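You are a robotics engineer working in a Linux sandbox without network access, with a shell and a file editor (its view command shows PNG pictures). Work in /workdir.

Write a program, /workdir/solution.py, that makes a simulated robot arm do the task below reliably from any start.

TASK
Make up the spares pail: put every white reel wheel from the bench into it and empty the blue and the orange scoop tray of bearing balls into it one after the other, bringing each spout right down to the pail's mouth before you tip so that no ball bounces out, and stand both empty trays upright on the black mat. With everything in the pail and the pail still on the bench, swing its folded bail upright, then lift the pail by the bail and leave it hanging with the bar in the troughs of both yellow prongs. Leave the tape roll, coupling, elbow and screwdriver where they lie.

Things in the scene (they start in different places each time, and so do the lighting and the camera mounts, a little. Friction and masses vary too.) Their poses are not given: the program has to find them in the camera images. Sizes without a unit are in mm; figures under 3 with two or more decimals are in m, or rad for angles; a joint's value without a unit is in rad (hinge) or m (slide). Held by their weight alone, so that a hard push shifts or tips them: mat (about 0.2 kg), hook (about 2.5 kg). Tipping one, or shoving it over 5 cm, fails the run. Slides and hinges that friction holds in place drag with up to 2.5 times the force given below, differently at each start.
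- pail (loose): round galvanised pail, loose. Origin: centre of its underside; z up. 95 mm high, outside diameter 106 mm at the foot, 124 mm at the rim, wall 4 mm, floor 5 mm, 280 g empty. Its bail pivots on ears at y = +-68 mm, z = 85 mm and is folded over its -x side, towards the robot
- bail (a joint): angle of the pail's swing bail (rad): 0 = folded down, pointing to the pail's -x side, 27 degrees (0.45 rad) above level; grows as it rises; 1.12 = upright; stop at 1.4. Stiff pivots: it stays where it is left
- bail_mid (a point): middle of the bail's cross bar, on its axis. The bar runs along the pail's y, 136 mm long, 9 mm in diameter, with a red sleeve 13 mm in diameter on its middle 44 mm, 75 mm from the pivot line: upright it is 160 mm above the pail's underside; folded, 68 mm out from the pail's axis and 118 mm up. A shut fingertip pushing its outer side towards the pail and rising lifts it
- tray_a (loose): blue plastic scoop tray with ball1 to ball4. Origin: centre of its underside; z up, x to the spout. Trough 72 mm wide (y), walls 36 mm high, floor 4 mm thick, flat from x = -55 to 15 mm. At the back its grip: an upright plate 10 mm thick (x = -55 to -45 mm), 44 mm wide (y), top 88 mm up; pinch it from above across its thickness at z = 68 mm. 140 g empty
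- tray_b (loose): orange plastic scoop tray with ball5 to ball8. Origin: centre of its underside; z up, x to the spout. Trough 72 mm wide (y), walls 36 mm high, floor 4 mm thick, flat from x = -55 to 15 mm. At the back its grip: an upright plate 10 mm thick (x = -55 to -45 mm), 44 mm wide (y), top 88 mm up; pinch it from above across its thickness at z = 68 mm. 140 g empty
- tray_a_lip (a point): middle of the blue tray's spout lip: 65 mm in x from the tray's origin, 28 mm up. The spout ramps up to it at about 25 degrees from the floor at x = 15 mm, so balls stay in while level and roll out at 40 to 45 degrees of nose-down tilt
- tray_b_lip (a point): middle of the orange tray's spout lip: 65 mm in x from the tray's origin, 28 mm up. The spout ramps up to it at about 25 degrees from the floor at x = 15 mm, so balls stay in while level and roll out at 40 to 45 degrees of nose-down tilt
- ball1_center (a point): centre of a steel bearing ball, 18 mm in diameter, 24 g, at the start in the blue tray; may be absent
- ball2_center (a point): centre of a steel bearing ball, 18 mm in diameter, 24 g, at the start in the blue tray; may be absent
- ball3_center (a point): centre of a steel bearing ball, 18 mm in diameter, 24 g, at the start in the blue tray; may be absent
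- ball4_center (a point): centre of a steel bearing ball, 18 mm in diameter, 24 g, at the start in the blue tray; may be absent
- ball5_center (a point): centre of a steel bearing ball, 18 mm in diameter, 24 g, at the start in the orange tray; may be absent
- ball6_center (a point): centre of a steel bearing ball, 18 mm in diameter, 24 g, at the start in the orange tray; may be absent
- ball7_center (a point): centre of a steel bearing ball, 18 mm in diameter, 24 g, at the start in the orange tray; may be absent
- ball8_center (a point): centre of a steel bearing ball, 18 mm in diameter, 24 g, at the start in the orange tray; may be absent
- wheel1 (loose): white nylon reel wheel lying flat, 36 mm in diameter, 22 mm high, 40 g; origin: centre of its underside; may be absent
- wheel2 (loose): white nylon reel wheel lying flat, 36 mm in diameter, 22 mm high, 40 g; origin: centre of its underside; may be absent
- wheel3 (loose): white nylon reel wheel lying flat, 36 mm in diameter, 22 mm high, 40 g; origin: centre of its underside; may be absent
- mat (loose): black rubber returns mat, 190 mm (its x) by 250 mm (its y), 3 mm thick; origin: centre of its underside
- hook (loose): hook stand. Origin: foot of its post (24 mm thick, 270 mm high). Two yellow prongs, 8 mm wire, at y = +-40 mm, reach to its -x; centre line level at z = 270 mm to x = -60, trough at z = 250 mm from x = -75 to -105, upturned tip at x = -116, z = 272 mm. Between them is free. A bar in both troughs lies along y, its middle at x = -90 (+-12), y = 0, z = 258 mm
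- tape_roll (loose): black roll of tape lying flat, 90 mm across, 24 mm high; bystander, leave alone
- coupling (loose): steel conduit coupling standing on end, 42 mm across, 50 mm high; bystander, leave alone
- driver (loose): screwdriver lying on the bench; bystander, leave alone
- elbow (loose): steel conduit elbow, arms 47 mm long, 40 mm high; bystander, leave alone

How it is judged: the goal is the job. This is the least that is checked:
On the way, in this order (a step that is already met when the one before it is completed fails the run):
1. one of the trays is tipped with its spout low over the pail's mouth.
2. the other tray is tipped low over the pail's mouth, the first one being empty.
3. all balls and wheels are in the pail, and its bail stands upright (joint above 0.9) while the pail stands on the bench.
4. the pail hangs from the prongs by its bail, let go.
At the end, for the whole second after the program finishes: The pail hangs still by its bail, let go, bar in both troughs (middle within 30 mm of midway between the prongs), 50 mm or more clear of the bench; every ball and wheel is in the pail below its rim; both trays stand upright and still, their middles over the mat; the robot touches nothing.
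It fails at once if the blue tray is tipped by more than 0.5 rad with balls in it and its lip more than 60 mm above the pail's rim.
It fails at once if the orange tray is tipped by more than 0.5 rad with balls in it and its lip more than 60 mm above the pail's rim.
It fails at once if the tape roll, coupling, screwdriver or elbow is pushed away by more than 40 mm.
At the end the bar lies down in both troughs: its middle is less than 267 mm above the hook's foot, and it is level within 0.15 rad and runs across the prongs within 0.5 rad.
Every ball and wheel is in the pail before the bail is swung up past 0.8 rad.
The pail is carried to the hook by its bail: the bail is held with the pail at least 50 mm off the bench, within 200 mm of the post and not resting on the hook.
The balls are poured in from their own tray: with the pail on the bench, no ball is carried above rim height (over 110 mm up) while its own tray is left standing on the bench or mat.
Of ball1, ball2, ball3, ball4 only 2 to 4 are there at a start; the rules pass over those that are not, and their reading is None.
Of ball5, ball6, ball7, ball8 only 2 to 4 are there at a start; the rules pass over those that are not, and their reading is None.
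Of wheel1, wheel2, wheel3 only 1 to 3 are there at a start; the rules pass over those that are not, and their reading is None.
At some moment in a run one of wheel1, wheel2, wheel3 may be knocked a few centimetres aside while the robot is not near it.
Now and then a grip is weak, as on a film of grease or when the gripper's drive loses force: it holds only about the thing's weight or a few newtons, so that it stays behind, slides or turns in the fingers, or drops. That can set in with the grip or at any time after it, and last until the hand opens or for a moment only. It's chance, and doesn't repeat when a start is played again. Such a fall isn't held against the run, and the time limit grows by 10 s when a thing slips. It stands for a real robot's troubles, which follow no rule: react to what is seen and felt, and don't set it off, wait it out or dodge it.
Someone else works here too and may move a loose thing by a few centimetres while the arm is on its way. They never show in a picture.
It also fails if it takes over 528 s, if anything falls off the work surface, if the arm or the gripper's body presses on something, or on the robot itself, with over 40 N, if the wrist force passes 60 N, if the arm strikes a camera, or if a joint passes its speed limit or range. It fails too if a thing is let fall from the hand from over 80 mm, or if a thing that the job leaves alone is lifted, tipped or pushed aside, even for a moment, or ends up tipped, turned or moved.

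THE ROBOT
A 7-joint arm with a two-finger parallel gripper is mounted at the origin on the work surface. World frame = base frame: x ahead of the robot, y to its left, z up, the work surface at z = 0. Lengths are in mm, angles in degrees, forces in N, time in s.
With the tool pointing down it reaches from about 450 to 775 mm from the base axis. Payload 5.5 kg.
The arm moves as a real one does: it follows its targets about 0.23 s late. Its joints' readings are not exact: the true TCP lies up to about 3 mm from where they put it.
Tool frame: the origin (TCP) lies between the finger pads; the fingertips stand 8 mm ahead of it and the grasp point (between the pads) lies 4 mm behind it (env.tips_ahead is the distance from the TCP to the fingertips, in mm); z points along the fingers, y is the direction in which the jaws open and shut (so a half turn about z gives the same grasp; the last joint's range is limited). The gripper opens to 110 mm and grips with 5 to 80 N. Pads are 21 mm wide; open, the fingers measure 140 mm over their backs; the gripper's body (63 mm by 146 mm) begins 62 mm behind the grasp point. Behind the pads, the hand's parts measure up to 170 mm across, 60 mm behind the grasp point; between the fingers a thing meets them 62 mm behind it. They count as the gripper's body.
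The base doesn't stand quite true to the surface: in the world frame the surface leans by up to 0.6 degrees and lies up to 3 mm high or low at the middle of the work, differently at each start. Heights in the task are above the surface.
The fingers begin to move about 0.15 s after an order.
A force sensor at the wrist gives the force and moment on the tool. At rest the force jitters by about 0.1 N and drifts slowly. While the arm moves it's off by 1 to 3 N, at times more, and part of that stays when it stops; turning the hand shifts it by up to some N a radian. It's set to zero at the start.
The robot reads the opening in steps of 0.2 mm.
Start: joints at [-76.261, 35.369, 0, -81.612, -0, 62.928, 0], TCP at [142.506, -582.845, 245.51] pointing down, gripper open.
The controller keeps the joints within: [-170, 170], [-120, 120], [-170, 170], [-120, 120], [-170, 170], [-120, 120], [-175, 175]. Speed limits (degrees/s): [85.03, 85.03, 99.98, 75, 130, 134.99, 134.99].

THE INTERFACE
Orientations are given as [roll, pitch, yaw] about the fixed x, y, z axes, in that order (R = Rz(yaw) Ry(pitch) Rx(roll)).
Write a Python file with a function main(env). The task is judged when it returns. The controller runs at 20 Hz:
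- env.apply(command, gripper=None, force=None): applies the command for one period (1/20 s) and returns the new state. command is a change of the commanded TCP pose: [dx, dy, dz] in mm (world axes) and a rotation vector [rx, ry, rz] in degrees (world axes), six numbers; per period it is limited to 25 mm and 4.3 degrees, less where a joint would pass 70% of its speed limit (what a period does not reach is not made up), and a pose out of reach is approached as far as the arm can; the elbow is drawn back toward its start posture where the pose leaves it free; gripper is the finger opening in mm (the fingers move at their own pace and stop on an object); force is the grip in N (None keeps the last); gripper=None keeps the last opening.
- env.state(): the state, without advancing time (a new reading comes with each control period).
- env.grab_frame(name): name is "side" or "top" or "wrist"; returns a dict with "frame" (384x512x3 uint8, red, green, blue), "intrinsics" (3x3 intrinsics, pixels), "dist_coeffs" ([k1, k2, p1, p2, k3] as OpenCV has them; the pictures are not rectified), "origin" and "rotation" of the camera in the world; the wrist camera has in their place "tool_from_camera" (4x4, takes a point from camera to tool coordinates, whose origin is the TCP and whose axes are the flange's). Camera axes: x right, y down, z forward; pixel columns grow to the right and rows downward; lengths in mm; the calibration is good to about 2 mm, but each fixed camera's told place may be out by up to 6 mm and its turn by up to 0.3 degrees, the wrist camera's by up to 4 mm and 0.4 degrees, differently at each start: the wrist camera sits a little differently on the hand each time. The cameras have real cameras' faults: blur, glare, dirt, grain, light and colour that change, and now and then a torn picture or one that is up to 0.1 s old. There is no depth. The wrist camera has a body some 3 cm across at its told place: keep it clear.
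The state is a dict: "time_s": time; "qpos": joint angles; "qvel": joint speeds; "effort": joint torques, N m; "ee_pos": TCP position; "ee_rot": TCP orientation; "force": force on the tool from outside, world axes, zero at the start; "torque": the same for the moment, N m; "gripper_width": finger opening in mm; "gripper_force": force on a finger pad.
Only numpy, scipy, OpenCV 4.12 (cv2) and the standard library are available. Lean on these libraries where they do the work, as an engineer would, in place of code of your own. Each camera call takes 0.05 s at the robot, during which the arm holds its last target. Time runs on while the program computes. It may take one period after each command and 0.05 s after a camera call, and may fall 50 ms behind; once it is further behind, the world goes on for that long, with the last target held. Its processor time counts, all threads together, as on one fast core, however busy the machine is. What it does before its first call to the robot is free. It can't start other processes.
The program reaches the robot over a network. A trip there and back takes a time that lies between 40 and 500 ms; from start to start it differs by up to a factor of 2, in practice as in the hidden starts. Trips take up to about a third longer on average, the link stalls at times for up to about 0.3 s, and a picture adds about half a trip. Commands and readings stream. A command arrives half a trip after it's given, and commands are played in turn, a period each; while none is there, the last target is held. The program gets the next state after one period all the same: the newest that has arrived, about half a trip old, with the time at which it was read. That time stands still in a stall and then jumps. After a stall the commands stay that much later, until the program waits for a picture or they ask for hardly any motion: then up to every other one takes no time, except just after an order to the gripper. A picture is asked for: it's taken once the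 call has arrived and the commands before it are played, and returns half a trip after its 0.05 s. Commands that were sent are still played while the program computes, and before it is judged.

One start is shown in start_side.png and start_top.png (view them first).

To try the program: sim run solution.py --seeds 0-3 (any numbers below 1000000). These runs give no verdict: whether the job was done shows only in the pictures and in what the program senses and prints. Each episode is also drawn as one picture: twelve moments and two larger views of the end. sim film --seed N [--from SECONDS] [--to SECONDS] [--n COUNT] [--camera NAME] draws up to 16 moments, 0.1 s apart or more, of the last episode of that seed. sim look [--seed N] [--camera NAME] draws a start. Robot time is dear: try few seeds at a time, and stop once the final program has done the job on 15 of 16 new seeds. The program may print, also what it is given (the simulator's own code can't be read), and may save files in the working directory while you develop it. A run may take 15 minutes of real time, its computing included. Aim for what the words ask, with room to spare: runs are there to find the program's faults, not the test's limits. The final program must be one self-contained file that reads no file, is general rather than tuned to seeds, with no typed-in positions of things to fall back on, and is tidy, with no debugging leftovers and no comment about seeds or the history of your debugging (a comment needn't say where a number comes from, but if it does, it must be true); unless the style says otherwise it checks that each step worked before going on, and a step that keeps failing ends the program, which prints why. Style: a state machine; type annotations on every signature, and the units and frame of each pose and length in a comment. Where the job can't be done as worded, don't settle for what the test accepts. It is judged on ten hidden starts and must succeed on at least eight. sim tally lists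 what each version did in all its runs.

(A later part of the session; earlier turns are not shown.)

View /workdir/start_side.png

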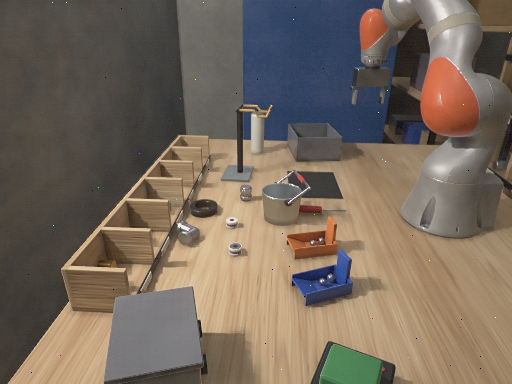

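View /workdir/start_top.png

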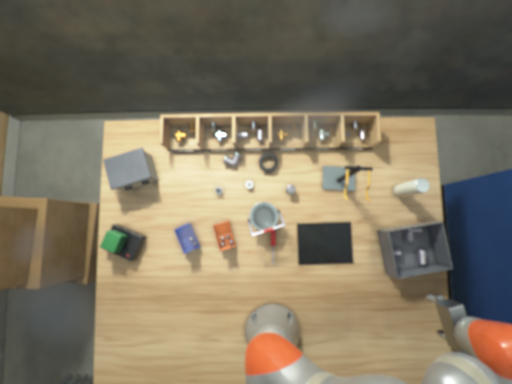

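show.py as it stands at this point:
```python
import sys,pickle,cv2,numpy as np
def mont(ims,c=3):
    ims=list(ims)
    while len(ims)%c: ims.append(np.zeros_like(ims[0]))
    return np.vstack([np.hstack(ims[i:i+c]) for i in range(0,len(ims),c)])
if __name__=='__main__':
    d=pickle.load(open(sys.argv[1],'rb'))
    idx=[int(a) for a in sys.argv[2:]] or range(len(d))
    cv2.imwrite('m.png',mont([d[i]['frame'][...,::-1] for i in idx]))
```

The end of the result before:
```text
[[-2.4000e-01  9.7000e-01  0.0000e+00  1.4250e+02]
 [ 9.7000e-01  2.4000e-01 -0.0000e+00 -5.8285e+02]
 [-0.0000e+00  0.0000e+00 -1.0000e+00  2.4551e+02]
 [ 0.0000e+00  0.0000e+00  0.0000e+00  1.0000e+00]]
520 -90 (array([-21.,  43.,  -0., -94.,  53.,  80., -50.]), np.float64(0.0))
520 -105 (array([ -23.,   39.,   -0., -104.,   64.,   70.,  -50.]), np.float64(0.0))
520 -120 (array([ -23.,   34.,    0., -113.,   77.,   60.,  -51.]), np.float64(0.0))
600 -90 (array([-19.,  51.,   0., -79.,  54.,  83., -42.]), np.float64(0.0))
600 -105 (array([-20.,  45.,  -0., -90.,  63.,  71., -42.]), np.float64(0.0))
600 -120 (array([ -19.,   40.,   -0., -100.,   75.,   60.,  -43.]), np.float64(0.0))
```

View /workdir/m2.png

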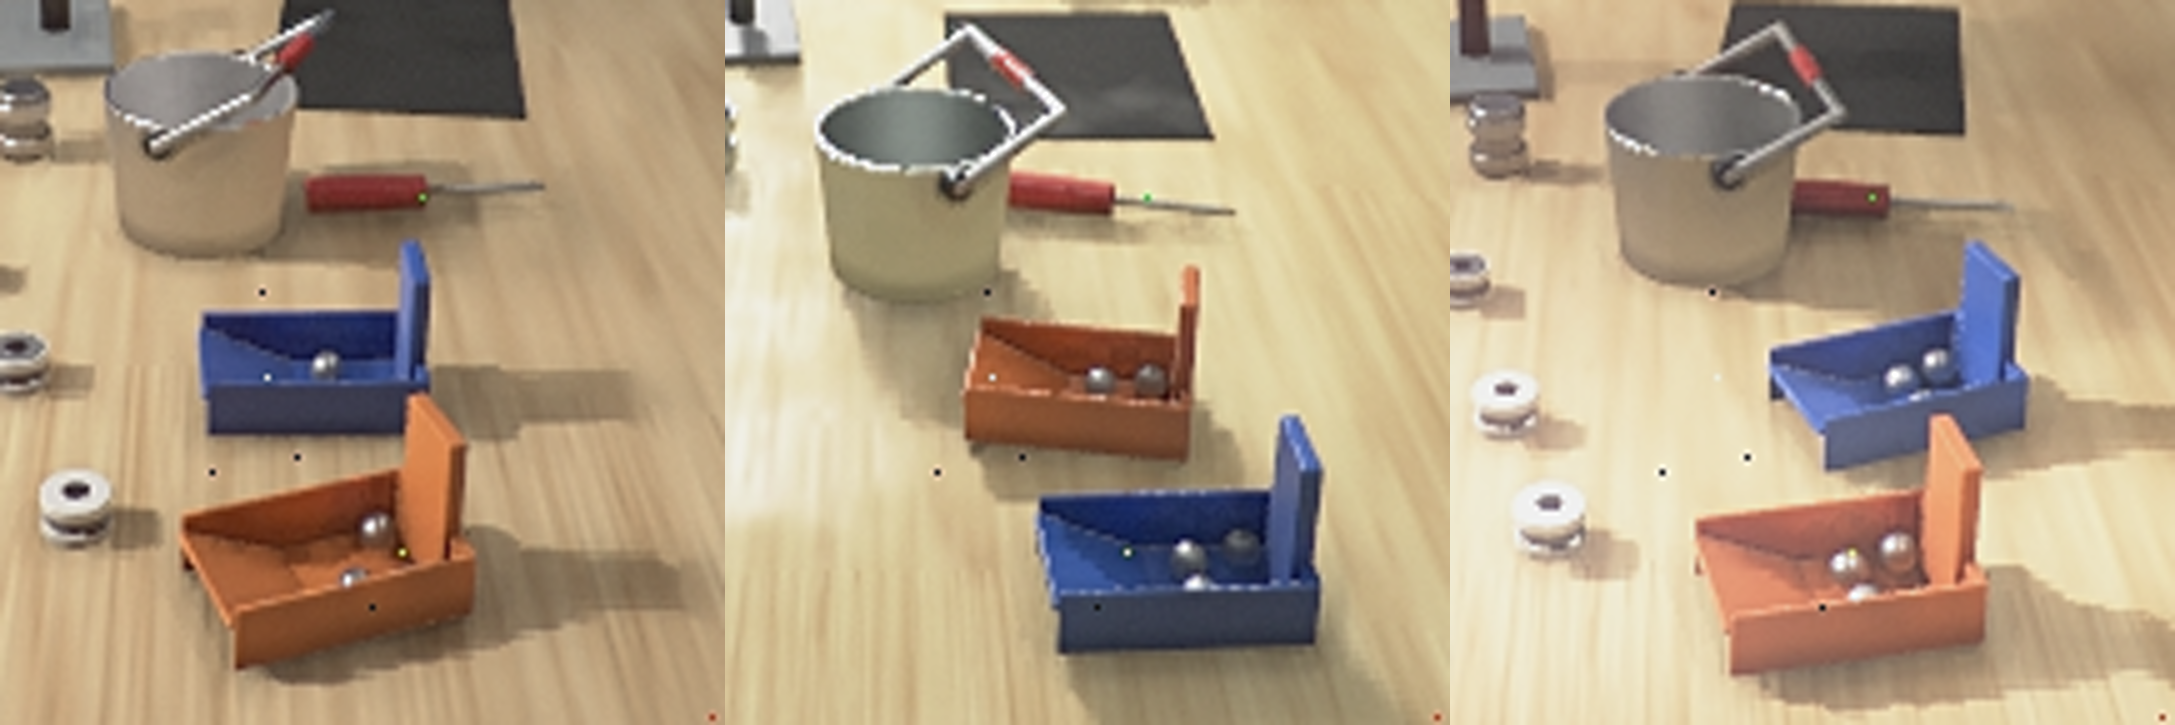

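```bash
cd /workdir; cat > p1.py <<'E'
"""Make up the spares pail: load wheels and balls, raise the bail, hang the pail.

Units: lengths in mm, angles in rad unless a name or comment says degrees, forces in N, time in s.
Frames: "world" is the robot's base frame; "bench" is the world frame corrected for the measured
height and lean of the work surface; "tool" has its origin at the TCP; a thing's own frame is the
one of the task description. A Pose is a 4x4 matrix, in the bench frame unless said otherwise.

Things are found with the wrist camera: a template search in an overhead colour map proposes
places, and a fit of the thing's outline to the picture's edges refines and confirms them.
"""
from __future__ import annotations

from collections import Counter
from dataclasses import dataclass, replace
from enum import Enum, auto
from itertools import product
from typing import Any, Callable, Iterable, Optional, Sequence

import cv2
import numpy as np
from scipy.optimize import least_squares
from scipy.spatial.transform import Rotation

Array = np.ndarray
Pose = np.ndarray
Box = tuple[tuple[float, float, float], tuple[float, float, float]]  # low and high corner, mm
DEG = np.pi / 180


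# ---------------------------------------------------------------------------------- geometry

def make_pose(xyz: Sequence[float] = (0, 0, 0), yaw: float = 0.0, pitch: float = 0.0,
              roll: float = 0.0) -> Pose:
    """Pose at xyz (mm) turned by Rz(yaw) Ry(pitch) Rx(roll)."""
    pose = np.eye(4)
    pose[:3, :3] = Rotation.from_euler("xyz", (roll, pitch, yaw)).as_matrix()
    pose[:3, 3] = xyz
    return pose


def pointing_down(xyz: Sequence[float], yaw: float) -> Pose:
    """Tool pose with the TCP at xyz (mm) and the fingers pointing down."""
    return make_pose(xyz, yaw, roll=np.pi)


def raised(pose: Pose, height: float) -> Pose:
    """The pose moved up by height (mm)."""
    return make_pose((0, 0, height)) @ pose


def transform(pose: Pose, points: Any) -> Array:
    """Points (mm) given in the pose's own frame, expressed in its parent frame."""
    return np.asarray(points, float) @ pose[:3, :3].T + pose[:3, 3]


def yaw_of(pose: Pose) -> float:
    return float(np.arctan2(pose[1, 0], pose[0, 0]))


def wrap(angle: float) -> float:
    return (angle + np.pi) % (2 * np.pi) - np.pi


def unit(vectors: Array) -> Array:
    return vectors / np.maximum(np.linalg.norm(vectors, axis=-1, keepdims=True), 1e-9)


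def difference(start: Pose, end: Pose) -> tuple[Array, Array]:
    """Shift (mm) and rotation vector from start to end, in the axes of their parent frame."""
    return end[:3, 3] - start[:3, 3], Rotation.from_matrix(end[:3, :3] @ start[:3, :3].T).as_rotvec()


def corners(box: Box) -> Array:
    return np.array(list(product(*zip(*box))), float)


# ------------------------------------------------------------------------ shapes of the things

# Lengths in mm, each in the thing's own frame.
RIM_Z, RIM_RADIUS = 95.0, 62.0
PIVOT_Z, BAIL_RADIUS, BAIL_HALF_WIDTH = 85.0, 75.0, 68.0
BAIL_FOLDED_RISE, BAIL_UPRIGHT = 0.45, 1.12  # rad: above level when folded; joint value when upright
SLEEVE_DIAMETER = 13.0
WHEEL_DIAMETER, WHEEL_HEIGHT, BORE_RADIUS = 36.0, 22.0, 6.5
PLATE_THICKNESS = 10.0
TRAY_LIP = np.array([65.0, 0.0, 28.0])
TRAY_BOXES: tuple[Box, ...] = (
    ((-55, -36, 0), (65, -33, 36)), ((-55, 33, 0), (65, 36, 36)),  # side walls
    ((-55, -33, 0), (15, 33, 36)), ((15, -33, 24), (65, 33, 28)),  # trough and spout
    ((-55, -22, 36), (-45, 22, 88)))                               # grip plate
MAT_BOX: Box = ((-95, -125, 0), (95, 125, 3))
PRONG_LINE = ((-10, 270), (-60, 270), (-75, 250), (-105, 250), (-116, 272))  # x, z of the wire
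TROUGH = np.array([-90.0, 0.0, 258.0])  # middle of a bar lying in both troughs

# Picture channels, each high on the things it is named after.
GREY, YELLOW, RED, DARK = range(4)


@dataclass
class Outline:
    """Samples of a thing's edges as seen from one place, in the thing's own frame."""
    points: Array   # mm
    normals: Array  # unit vectors pointing off the thing
    channel: Array  # the picture channel that falls across the edge
    shown: Array    # False where the thing hides the edge itself


def outline_of(points: Array, normals: Array, channel: int) -> Outline:
    return Outline(points, normals, np.full(len(points), channel), np.ones(len(points), bool))


def joined(parts: Sequence[Outline]) -> Outline:
    return Outline(*(np.concatenate([getattr(part, name) for part in parts])
                     for name in ("points", "normals", "channel", "shown")))


def ring(radius: float, height: float, count: int, channel: int) -> Outline:
    """Level circle about the z axis (mm)."""
    angles = np.linspace(0, 2 * np.pi, count, endpoint=False)
    normals = np.c_[np.cos(angles), np.sin(angles), np.zeros(count)]
    return outline_of(radius * normals + (0, 0, height), normals, channel)


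def rod(start: Any, end: Any, radius: float, count: int, channel: int, eye: Array) -> Outline:
    """Both flanks of a round rod as seen from eye (mm)."""
    start, end = np.asarray(start, float), np.asarray(end, float)
    axis = start + np.outer((np.arange(count) + 0.5) / count, end - start)
    side = unit(np.cross(end - start, axis - eye))
    return outline_of(np.r_[axis + radius * side, axis - radius * side], np.r_[side, -side], channel)


def rod_end(tip: Any, outward: Any, bulge: float, channel: int, eye: Array) -> Outline:
    """End of a rod, bulging beyond tip (mm); repeated, as it alone fixes the place along the rod."""
    ray = unit(np.asarray(tip, float) - eye)
    normal = unit(outward - ray * np.dot(outward, ray))
    return outline_of(np.tile(tip + bulge * normal, (3, 1)), np.tile(normal, (3, 1)), channel)


class Silhouette:
    """Outline of a union of boxes."""

    def __init__(self, boxes: Sequence[Box], spacing: float, channel: int) -> None:
        self.bounds, self.channel = np.array(boxes, float), channel
        samples = []
        for box in boxes:
            ends = corners(box)
            for a, b in product(ends, ends):
                if np.count_nonzero(b - a) == 1 and np.sum(b - a) > spacing / 2:
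                    count = int(np.ceil(np.sum(b - a) / spacing))
                    samples += [(a + (b - a) * (i + 0.5) / count, b - a, (a + b) / 2 - ends.mean(0))
                                for i in range(count)]
        self.points, self.along, self.outward = (np.array(column) for column in zip(*samples))

    def __call__(self, eye: Array, bail: float) -> Outline:
        normals = unit(np.cross(self.along, self.points - eye))
        normals *= np.where(np.sum(normals * self.outward, 1) < 0, -1, 1)[:, None]
        rays = self.points + 0.3 * normals - eye + 1e-9
        reach = (self.bounds[None] - eye) / rays[:, None, None]
        blocked = (reach.min(2).max(2) < reach.max(2).min(2)).any(1)
        return replace(outline_of(self.points, normals, self.channel), shown=~blocked)


def bar_middle(bail: float) -> Array:
    """Middle of the bail's bar in the pail's frame (mm) at a given joint value."""
    rise = bail + BAIL_FOLDED_RISE
    return np.array([-BAIL_RADIUS * np.cos(rise), 0.0, PIVOT_Z + BAIL_RADIUS * np.sin(rise)])


def rim_outline(eye: Array, bail: float) -> Outline:
    return ring(RIM_RADIUS, RIM_Z, 48, GREY)


def pail_outline(eye: Array, bail: float) -> Outline:
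    bar, along = bar_middle(bail), np.array([0.0, 1.0, 0.0])
    parts = [rim_outline(eye, bail), rod(bar - 22 * along, bar + 22 * along, 6.5, 8, RED, eye)]
    for out in (along, -along):
        corner, ear = bar + BAIL_HALF_WIDTH * out, (0, 0, PIVOT_Z) + BAIL_HALF_WIDTH * out
        parts += [rod(bar + 26 * out, corner - 6 * out, 4.5, 5, GREY, eye),
                  rod(0.92 * corner + 0.08 * ear, 0.3 * corner + 0.7 * ear, 4.5, 5, GREY, eye),
                  rod_end(bar + 22 * out, out, 0.0, RED, eye)]
    return joined(parts)


def wheel_outline(eye: Array, bail: float) -> Outline:
    return joined([ring(WHEEL_DIAMETER / 2, WHEEL_HEIGHT, 20, GREY),
                   ring(BORE_RADIUS, WHEEL_HEIGHT, 20, DARK)])


def hook_outline(eye: Array, bail: float) -> Outline:
    parts = []
    for y in (-40.0, 40.0):
        line = np.array([(x, y, z) for x, z in PRONG_LINE])
        parts += [rod(a, b, 4.0, 4, YELLOW, eye) for a, b in zip(line, line[1:])]
        parts.append(rod_end(line[-1], line[-1] - line[-2], 4.0, YELLOW, eye))
    return joined(parts)


@dataclass(frozen=True)
class Shape:
    """How a kind of thing looks. Lengths in mm, in its own frame."""
    name: str
    outline: Callable[[Array, float], Outline]  # from the eye's place and the bail's angle
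    paint: str                                  # the colour map in which it is searched for
    height: float                               # level of that map
    inside: Callable[[Array, Array], Array]     # signed distance (mm) into its plan at x, y
    radius: float                               # the plan fits in this circle
    yaws: tuple[float, ...]                     # the turns to try


def disc(radius: float) -> Callable[[Array, Array], Array]:
    return lambda x, y: radius - np.hypot(x, y)


def tray_plan(x: Array, y: Array) -> Array:
    return np.minimum(60 - abs(x - 5), 36 - abs(y))


def mat_plan(x: Array, y: Array) -> Array:
    return np.minimum(95 - abs(x), 125 - abs(y))


def hook_plan(x: Array, y: Array) -> Array:
    return np.minimum(55 - abs(x + 63), 5 - abs(abs(y) - 40))


def turns(first: int, last: int, step: int) -> tuple[float, ...]:
    """Angles (rad) from a range given in degrees."""
    return tuple(np.arange(first, last + 1, step) * DEG)


PAIL = Shape("pail", pail_outline, "grey", RIM_Z, disc(RIM_RADIUS), 62, (0.0,))
RIM = replace(PAIL, outline=rim_outline)
WHEEL = Shape("wheel", wheel_outline, "grey", WHEEL_HEIGHT, disc(WHEEL_DIAMETER / 2), 18, (0.0,))
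MAT = Shape("mat", Silhouette([MAT_BOX], 15, DARK), "black", 3, mat_plan, 160, turns(-42, 42, 6))
HOOK = Shape("hook", hook_outline, "yellow", 262, hook_plan, 128, turns(-40, 40, 5))
TRAYS = (Shape("blue tray", Silhouette(TRAY_BOXES, 9, GREY), "blue", 28, tray_plan, 75, turns(-90, 80, 10)),
         Shape("orange tray", Silhouette(TRAY_BOXES, 9, RED), "orange", 28, tray_plan, 75, turns(-90, 80, 10)))


# -------------------------------------------------------------------------------- perception

@dataclass
class Sighting:
    """A thing's place as fitted to a picture."""
    shape: Shape
    values: Array         # x, y, z (mm, bench frame), yaw, pitch, roll, bail angle (rad)
    support: float = 0.0  # share of its visible outline that lies on edges in the picture
    seen: float = 0.0     # share of its outline that is in the picture and not covered

    @property
    def pose(self) -> Pose:
        return make_pose(self.values[:3], *self.values[3:6])

    @property
    def xy(self) -> Array:
        return self.values[:2]

    @property
    def yaw(self) -> float:
        return float(self.values[3])

    @property
    def bail(self) -> float:
        return float(self.values[6])


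def standing(shape: Shape, xy: Sequence[float], yaw: float = 0.0, bail: float = 0.0) -> Sighting:
    """A guess that the thing stands on the bench at xy (mm)."""
    return Sighting(shape, np.array([xy[0], xy[1], 0, yaw, 0, 0, bail], float))


class Calibration:
    """Measured corrections to the wrist camera's mounting and to the bench's plane."""
    # Camera shift (mm) and turn in its own axes; bench height (mm), pitch and roll.
    SPREAD = np.array([2.0, 2.0, 2.0, 0.2 * DEG, 0.2 * DEG, 0.2 * DEG, 2.0, 0.3 * DEG, 0.3 * DEG])
    WORK_MIDDLE = np.array([600.0, 0.0, 0.0])  # mm, world: middle of the arm's reach straight ahead

    def __init__(self, values: Optional[Array] = None) -> None:
        self.values = np.zeros(9) if values is None else values
        self.camera = make_pose(self.values[:3], *self.values[3:6])
        self.world_from_bench = (make_pose(self.WORK_MIDDLE + (0, 0, self.values[6]), 0.0, *self.values[7:])
                                 @ make_pose(-self.WORK_MIDDLE))
        self.bench_from_world = np.linalg.inv(self.world_from_bench)


class View:
    """One wrist picture, rectified and split into channels that shadows hardly change."""

    def __init__(self, shot: dict, tool_in_world: Pose, opening: float, calibration: Calibration) -> None:
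        self.intrinsics = np.asarray(shot["intrinsics"], float)
        self.mount = np.asarray(shot["tool_from_camera"], float)
        self.tool_in_world = tool_in_world
        self.calibrate(calibration)
        image = cv2.undistort(cv2.medianBlur(np.ascontiguousarray(shot["frame"]), 3), self.intrinsics,
                              np.asarray(shot["dist_coeffs"], float))
        red, green, blue = cv2.split(np.log(cv2.GaussianBlur(image.astype(np.float32), (0, 0), 0.8) + 12))
        self.free = np.zeros(red.shape, np.uint8)
        self.free[5:-5, 5:-5] = 1
        inner = opening / 2
        self.cover(self.tool, [((-12, inner - 1, -70), (12, inner + 17, 9)),      # fingers and body,
                               ((-12, -inner - 17, -70), (12, -inner + 1, 9)),    # mm, tool frame
                               ((-33, -86, -90), (33, 86, -64))])
        yellow, ruddy, dark = green - blue, red - green, -(red + green + blue) / 3
        yellow -= np.percentile(yellow[self.free > 0], 70)
        wood = (abs(yellow) < 0.04) & (self.free > 0)
        self.channels = np.stack([-yellow, yellow, ruddy - np.median(ruddy[wood]),
                                  (dark - np.median(dark[wood])) / 2])

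    def calibrate(self, calibration: Calibration) -> None:
        self.tool = calibration.bench_from_world @ self.tool_in_world
        self.camera = self.tool @ self.mount @ calibration.camera
        self.projection = self.intrinsics @ np.linalg.inv(self.camera)[:3]

    def project(self, points: Array) -> Array:
        """Pixels of points given in the bench frame (mm)."""
        rays = points @ self.projection[:, :3].T + self.projection[:, 3]
        return rays[..., :2] / np.maximum(rays[..., 2:], 1.0)

    def cover(self, pose: Pose, boxes: Iterable[Box]) -> None:
        """Leave out the pixels that boxes (mm, in the frame of pose) cover."""
        for box in boxes:
            hull = cv2.convexHull(self.project(transform(pose, corners(box))).astype(np.int32))
            cv2.fillConvexPoly(self.free, hull, 0)
            cv2.polylines(self.free, [hull], True, 0, 9)

    def paint(self, name: str) -> Array:
        """How surely (0 to 1) each pixel has the named colour."""
        grey, yellow, red, dark = self.channels
        strength = {"grey": lambda: np.minimum(grey / 0.15, (0.55 - grey) / 0.1),
                    "blue": lambda: (grey - 0.35) / 0.15,
                    "orange": lambda: np.minimum((red - 0.12) / 0.12, (yellow + 0.12) / 0.06),
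                    "red": lambda: np.minimum((red - 0.12) / 0.12, grey / 0.08),
                    "yellow": lambda: np.minimum((yellow - 0.06) / 0.12, (0.35 - red) / 0.1),
                    "black": lambda: np.minimum((dark - 0.12) / 0.2, grey / 0.08)}[name]()
        return np.clip(strength, 0, 1)

    def sample(self, image: Array, pixels: Array) -> Array:
        """Values of an image at a 2-D array of pixels; 0 outside it."""
        return cv2.remap(image.astype(np.float32, copy=False), pixels.astype(np.float32), None, cv2.INTER_LINEAR)

    def outline(self, sighting: Sighting) -> tuple[Outline, Array, Array]:
        """A thing's outline with its pixels and its outward directions in the picture."""
        pose = sighting.pose
        outline = sighting.shape.outline(transform(np.linalg.inv(pose), self.camera[:3, 3]), sighting.bail)
        pixels = self.project(transform(pose, outline.points))
        return outline, pixels, unit(self.project(transform(pose, outline.points + outline.normals)) - pixels)


class EdgeMatch:
    """The picture's edges next to a thing's outline, sought up to reach pixels away."""
    LEAST_STEP = 0.025  # fall of a channel over two pixels that counts as an edge

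    def __init__(self, view: View, sighting: Sighting, reach: int) -> None:
        outline, pixels, self.normals = view.outline(sighting)
        offsets = np.arange(-reach - 2, reach + 3)
        lines = pixels[:, None] + offsets[:, None] * self.normals[:, None]
        profiles = np.zeros(lines.shape[:2])
        for channel in np.unique(outline.channel):
            chosen = outline.channel == channel
            profiles[chosen] = view.sample(view.channels[channel], lines[chosen])
        free = view.sample(view.free, lines) > 0.99
        falls = (profiles[:, :-2] - profiles[:, 2:]) * free[:, :-2] * free[:, 2:]
        peaks = (falls[:, 1:-1] >= falls[:, :-2]) & (falls[:, 1:-1] > falls[:, 2:])
        best = 1 + np.argmax(peaks * falls[:, 1:-1] / (1 + (offsets[2:-2] / reach) ** 2), 1)
        rows = np.arange(len(best))
        before, at, after = (falls[rows, best + i] for i in (-1, 0, 1))
        shift = offsets[best + 1] + np.clip((after - before) / np.maximum(2 * (2 * at - before - after), 1e-6), -1, 1)
        visible = outline.shown & free[:, reach:reach + 5].all(1)
        self.view, self.edges = view, pixels + shift[:, None] * self.normals
        self.found = visible & peaks[rows, best - 1] & (at > self.LEAST_STEP)
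        self.seen = visible.sum() / max(outline.shown.sum(), 1)
        self.support = (self.found & (abs(shift) < 1.8)).sum() / max(visible.sum(), 1)

    def misses(self, sighting: Sighting) -> Array:
        """Distances (pixels) from the outline of the thing so placed to the edges found."""
        return np.sum((self.view.outline(sighting)[1] - self.edges) * self.normals, 1)[self.found]


# How far each of a sighting's values may stray from its guess (mm, rad); 0 holds it fixed.
ON_BENCH = np.array([30.0, 30.0, 0, 0.5, 0, 0, 0])
ON_BENCH_BAIL_FREE = np.array([30.0, 30.0, 0, 0.5, 0, 0, 0.5])
IN_THE_AIR = np.array([10.0, 10.0, 10.0, 0.15, 0.15, 0.15, 0])


def refine(view: View, guess: Sighting, spread: Array = ON_BENCH, reaches: Sequence[int] = (9, 5, 3)) -> Sighting:
    """Fit a thing's outline to the picture, starting from a guess."""
    loose = spread > 0

    def placed(steps: Array) -> Sighting:
        values = guess.values.copy()
        values[loose] += steps * spread[loose]
        return Sighting(guess.shape, values)

    steps = np.zeros(loose.sum())
    for reach in reaches:
        match = EdgeMatch(view, placed(steps), reach)
        steps = least_squares(lambda s: np.r_[match.misses(placed(s)), s], steps, loss="cauchy",
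                              f_scale=reach / 3, max_nfev=6).x
    match = EdgeMatch(view, placed(steps), 3)
    return replace(placed(steps), support=match.support, seen=match.seen)


def propose(view: View, shape: Shape, middle: Array, radius: float, count: int) -> list[Sighting]:
    """The count best places within radius of middle (mm, bench frame) for the thing's plan."""
    cell, band = (4.0 if shape.radius > 150 else 2.5), 10.0  # mm: map resolution, surround's width
    margin = int((shape.radius + band) / cell)
    steps = np.arange(-int(radius / cell) - margin, int(radius / cell) + margin + 1) * cell
    x, y = np.meshgrid(steps, steps, indexing="ij")
    pixels = view.project(np.dstack([x + middle[0], y + middle[1], np.full_like(x, shape.height)]))
    free = view.sample(view.free, pixels)
    paint = view.sample(view.paint(shape.paint), pixels) * free
    u, v = np.mgrid[-margin:margin + 1, -margin:margin + 1] * cell
    scores = []
    for yaw in shape.yaws:
        depth = shape.inside(u * np.cos(yaw) + v * np.sin(yaw), v * np.cos(yaw) - u * np.sin(yaw))
        means = []
        for region in ((depth > 0) & (depth < 30), (depth <= 0) & (depth > -band)):
            kernel = (region / region.sum()).astype(np.float32)
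            seen = cv2.filter2D(free, -1, kernel)
            means.append(cv2.filter2D(paint, -1, kernel) / np.maximum(seen, 1e-3))
        scores.append((means[0] - means[1]) * np.minimum(seen / 0.6, 1))
    score, turn = np.max(scores, 0) * (np.hypot(x, y) <= radius), np.argmax(scores, 0)
    places = []
    while len(places) < count and score.max() > 0.2:
        best = np.unravel_index(np.argmax(score), score.shape)
        places.append(standing(shape, middle + (x[best], y[best]), shape.yaws[turn[best]]))
        score[np.hypot(x - x[best], y - y[best]) < 28] = 0
    return places


def merit(sighting: Sighting) -> float:
    return sighting.support * np.sqrt(sighting.seen)


def variants(view: View, place: Sighting, bail_free: bool) -> list[Sighting]:
    """Guesses that settle what a plan leaves open: a tray's front, a pail's turn and its bail."""
    if place.shape in TRAYS:
        return [place, standing(place.shape, transform(place.pose, (10, 0, 0)), wrap(place.yaw + np.pi))]
    if place.shape is not PAIL:
        return [place]
    xy = refine(view, replace(place, shape=RIM)).xy
    guesses = [standing(PAIL, xy, yaw, bail) for yaw in turns(-60, 60, 3)
               for bail in (np.arange(0, 1.41, 0.07) if bail_free else (0.0,))]
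    along = np.outer(np.linspace(-60, 60, 21), (0, 1, 0))  # mm along the bar
    pixels = view.project(np.array([transform(g.pose, bar_middle(g.bail) + along) for g in guesses]))
    sleeve = abs(along[:, 1]) < 22
    score = (view.sample(view.paint("red"), pixels) @ np.where(sleeve, 2.0, -1.0)
             + view.sample(view.paint("grey"), pixels).sum(1))
    return [guesses[i] for i in np.argsort(-score)[:2]]


def locate(view: View, shape: Shape, middle: Array, radius: float, bail_free: bool = False) -> Optional[Sighting]:
    """The thing standing within radius of middle (mm, bench frame), if the picture shows it."""
    spread = ON_BENCH_BAIL_FREE if bail_free else ON_BENCH
    fits = [refine(view, guess, spread) for place in propose(view, shape, middle, radius, 2)
            for guess in variants(view, place, bail_free)]
    return max((fit for fit in fits if fit.support > 0.5 and fit.seen > 0.3), key=merit, default=None)


def locate_wheels(view: View, middle: Array, radius: float) -> list[Sighting]:
    """The wheels lying within radius of middle (mm, bench frame): rim and bore must both show."""
    fits = [refine(view, place, reaches=(4, 3)) for place in propose(view, WHEEL, middle, radius, 12)]
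    return [fit for fit in fits if fit.support > 0.68 and fit.seen > 0.8]


def calibrate(sightings: Sequence[tuple[View, Sighting]]) -> Calibration:
    """Fit the camera's mounting and the bench's plane to things seen from several tool poses."""
    first = {sighting.shape: sighting for _, sighting in reversed(sightings)}
    views = {view for view, _ in sightings}
    matches = [(EdgeMatch(view, sighting, 3), sighting.shape) for view, sighting in sightings]

    def misses(steps: Array) -> Array:
        calibration = Calibration(steps[:9] * Calibration.SPREAD)
        for view in views:
            view.calibrate(calibration)
        placed = {shape: standing(shape, start.xy + step[:2], start.yaw + step[2] * DEG)
                  for (shape, start), step in zip(first.items(), steps[9:].reshape(-1, 3))}
        return np.concatenate([0.3 * match.misses(placed[shape]) for match, shape in matches] + [steps[:9]])

    fit = least_squares(misses, np.zeros(9 + 3 * len(first)), loss="soft_l1", max_nfev=8)
    return Calibration(fit.x[:9] * Calibration.SPREAD)
E
cat > tp.py <<'E'
import sys,pickle,time
from p1 import *
from show import mont
np.set_printoptions(precision=2,suppress=True,linewidth=160)
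def mk(f,cal):
    s=f['state']; T=make_pose(s['ee_pos'],*(np.array(s['ee_rot'])[::-1]*DEG))
    return View(f,T,s['gripper_width'],cal)
def draw(f,v,ss,k=1):
    im=cv2.undistort(f['frame'][...,::-1].copy(),v.intrinsics,np.array(f['dist_coeffs']))
    im[cv2.Canny(v.free*255,50,50)>0]=(255,0,255)
    im=cv2.resize(im,None,fx=k,fy=k,interpolation=cv2.INTER_CUBIC)
    for s in ss:
        o,px,n=v.outline(s); m=EdgeMatch(v,s,3)
        for p,sh,fo in zip(px,o.shown,m.found):
            if sh and abs(p).max()<2000: cv2.circle(im,tuple(np.round((p+.5)*k-.5).astype(int)),1,(0,255,0) if fo else (0,0,255),-1)
    return im
if __name__=='__main__':
  for name in sys.argv[1:]:
    d=[f for f in pickle.load(open(f'data/{name}.pkl','rb')) if f['name']=='wrist']
    cal=Calibration(); ims=[]; allS=[]
    for i,f in enumerate(d):
        t=time.process_time(); v=mk(f,cal); c=v.camera[:2,3]
        ss=[s for s in (locate(v,sh,c,380) for sh in (PAIL,MAT,HOOK)+TRAYS) if s]
        allS+=[(v,s) for s in ss if s.seen>.75 and s.support>.7]
        ss+=locate_wheels(v,c,380)
        print(name,i,round(time.process_time()-t,2))
        for s in ss: print('   ',s.shape.name,s.xy,round(s.yaw/DEG,1),round(s.support,2),round(s.seen,2))
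        ims.append(draw(f,v,ss,2))
    t=time.process_time();cal=calibrate(allS);print('cal',cal.values/[1,1,1,DEG,DEG,DEG,1,DEG,DEG],time.process_time()-t)
    for v,s in sorted(allS,key=lambda a:a[1].shape.name):
        v.calibrate(cal); r=refine(v,s); print('  ',s.shape.name,s.xy,r.xy,round(r.yaw/DEG,1),round(r.support,2))
    cv2.imwrite('m.png',mont([ims[i] for i in (0,2,4,5,6,-1)],2))
E
OMP_NUM_THREADS=1 python3 tp.py s0
```

View /workdir/m.png

```text
s0 0 12.97
    pail [533.86  18.62] -34.4 0.69 0.41
    mat [ 377.9  -271.31] -5.3 0.94 0.57
    hook [ 647.69 -287.55] 3.1 0.72 0.87
s0 1 13.21
    pail [532.16  17.67] -21.4 0.86 1.0
    mat [ 377.09 -265.89] -5.0 0.76 0.68
    blue tray [464.6  229.29] 1.6 0.96 0.73
    wheel [680.67 100.37] -1.8 0.98 1.0
    wheel [633.99 211.68] 3.3 0.85 1.0
s0 2 12.66
    pail [530.61  18.75] -17.9 0.74 0.84
    blue tray [462.71 226.53] 2.4 0.99 1.0
    orange tray [463.38 389.23] 20.2 0.97 1.0
    wheel [631.59 209.53] -3.0 1.0 1.0
    wheel [677.98 100.41] -5.1 0.92 1.0
    wheel [589.47 341.54] 2.6 0.88 1.0
s0 3 11.51
    mat [428.8  320.41] -2.4 0.57 0.32
    blue tray [463.95 225.21] 2.3 0.93 0.43
    wheel [678.37  97.45] -1.7 0.85 1.0
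    wheel [589.42 341.2 ] 1.2 0.85 1.0
    wheel [631.78 207.63] 0.3 0.88 1.0
s0 4 11.37
    mat [438.04 133.74] 1.9 0.73 0.39
    blue tray [466.19 223.39] 2.1 0.89 0.85
    orange tray [469.7  385.47] 19.6 0.78 0.88
    wheel [593.67 337.93] 0.4 1.0 1.0
s0 5 10.31
    blue tray [469.11 229.18] -178.0 0.89 0.32
    wheel [683.19  97.68] -2.1 0.92 1.0
s0 6 10.51
    pail [533.8   18.32] -23.6 0.74 0.79
    mat [ 377.04 -270.53] -5.7 0.97 0.4
    wheel [683.31 102.01] -1.8 0.92 1.0
s0 7 9.43
    mat [ 380.69 -272.42] -5.3 0.96 0.92
    hook [ 652.64 -286.38] 4.6 0.94 0.49
cal [-0.95 -0.85 -0.6  -0.07  0.15  0.18 -0.3   0.06  0.4 ] 1.3148668809999862
   blue tray [462.71 226.53] [466.05 226.37] 2.4 0.99
   blue tray [466.19 223.39] [466.11 226.21] 2.2 0.9
   hook [ 647.69 -287.55] [ 647.89 -285.57] 3.4 0.74
   mat [ 380.69 -272.42] [ 380.32 -270.36] -5.3 0.96
   orange tray [463.38 389.23] [467.06 387.75] 20.0 0.98
   orange tray [469.7  385.47] [468.77 387.23] 19.5 0.86
   pail [532.16  17.67] [534.51  17.96] -21.5 0.86
   pail [530.61  18.75] [533.2  19. ] -17.7 0.75
   pail [533.8   18.32] [533.31  16.7 ] -27.8 0.84
```

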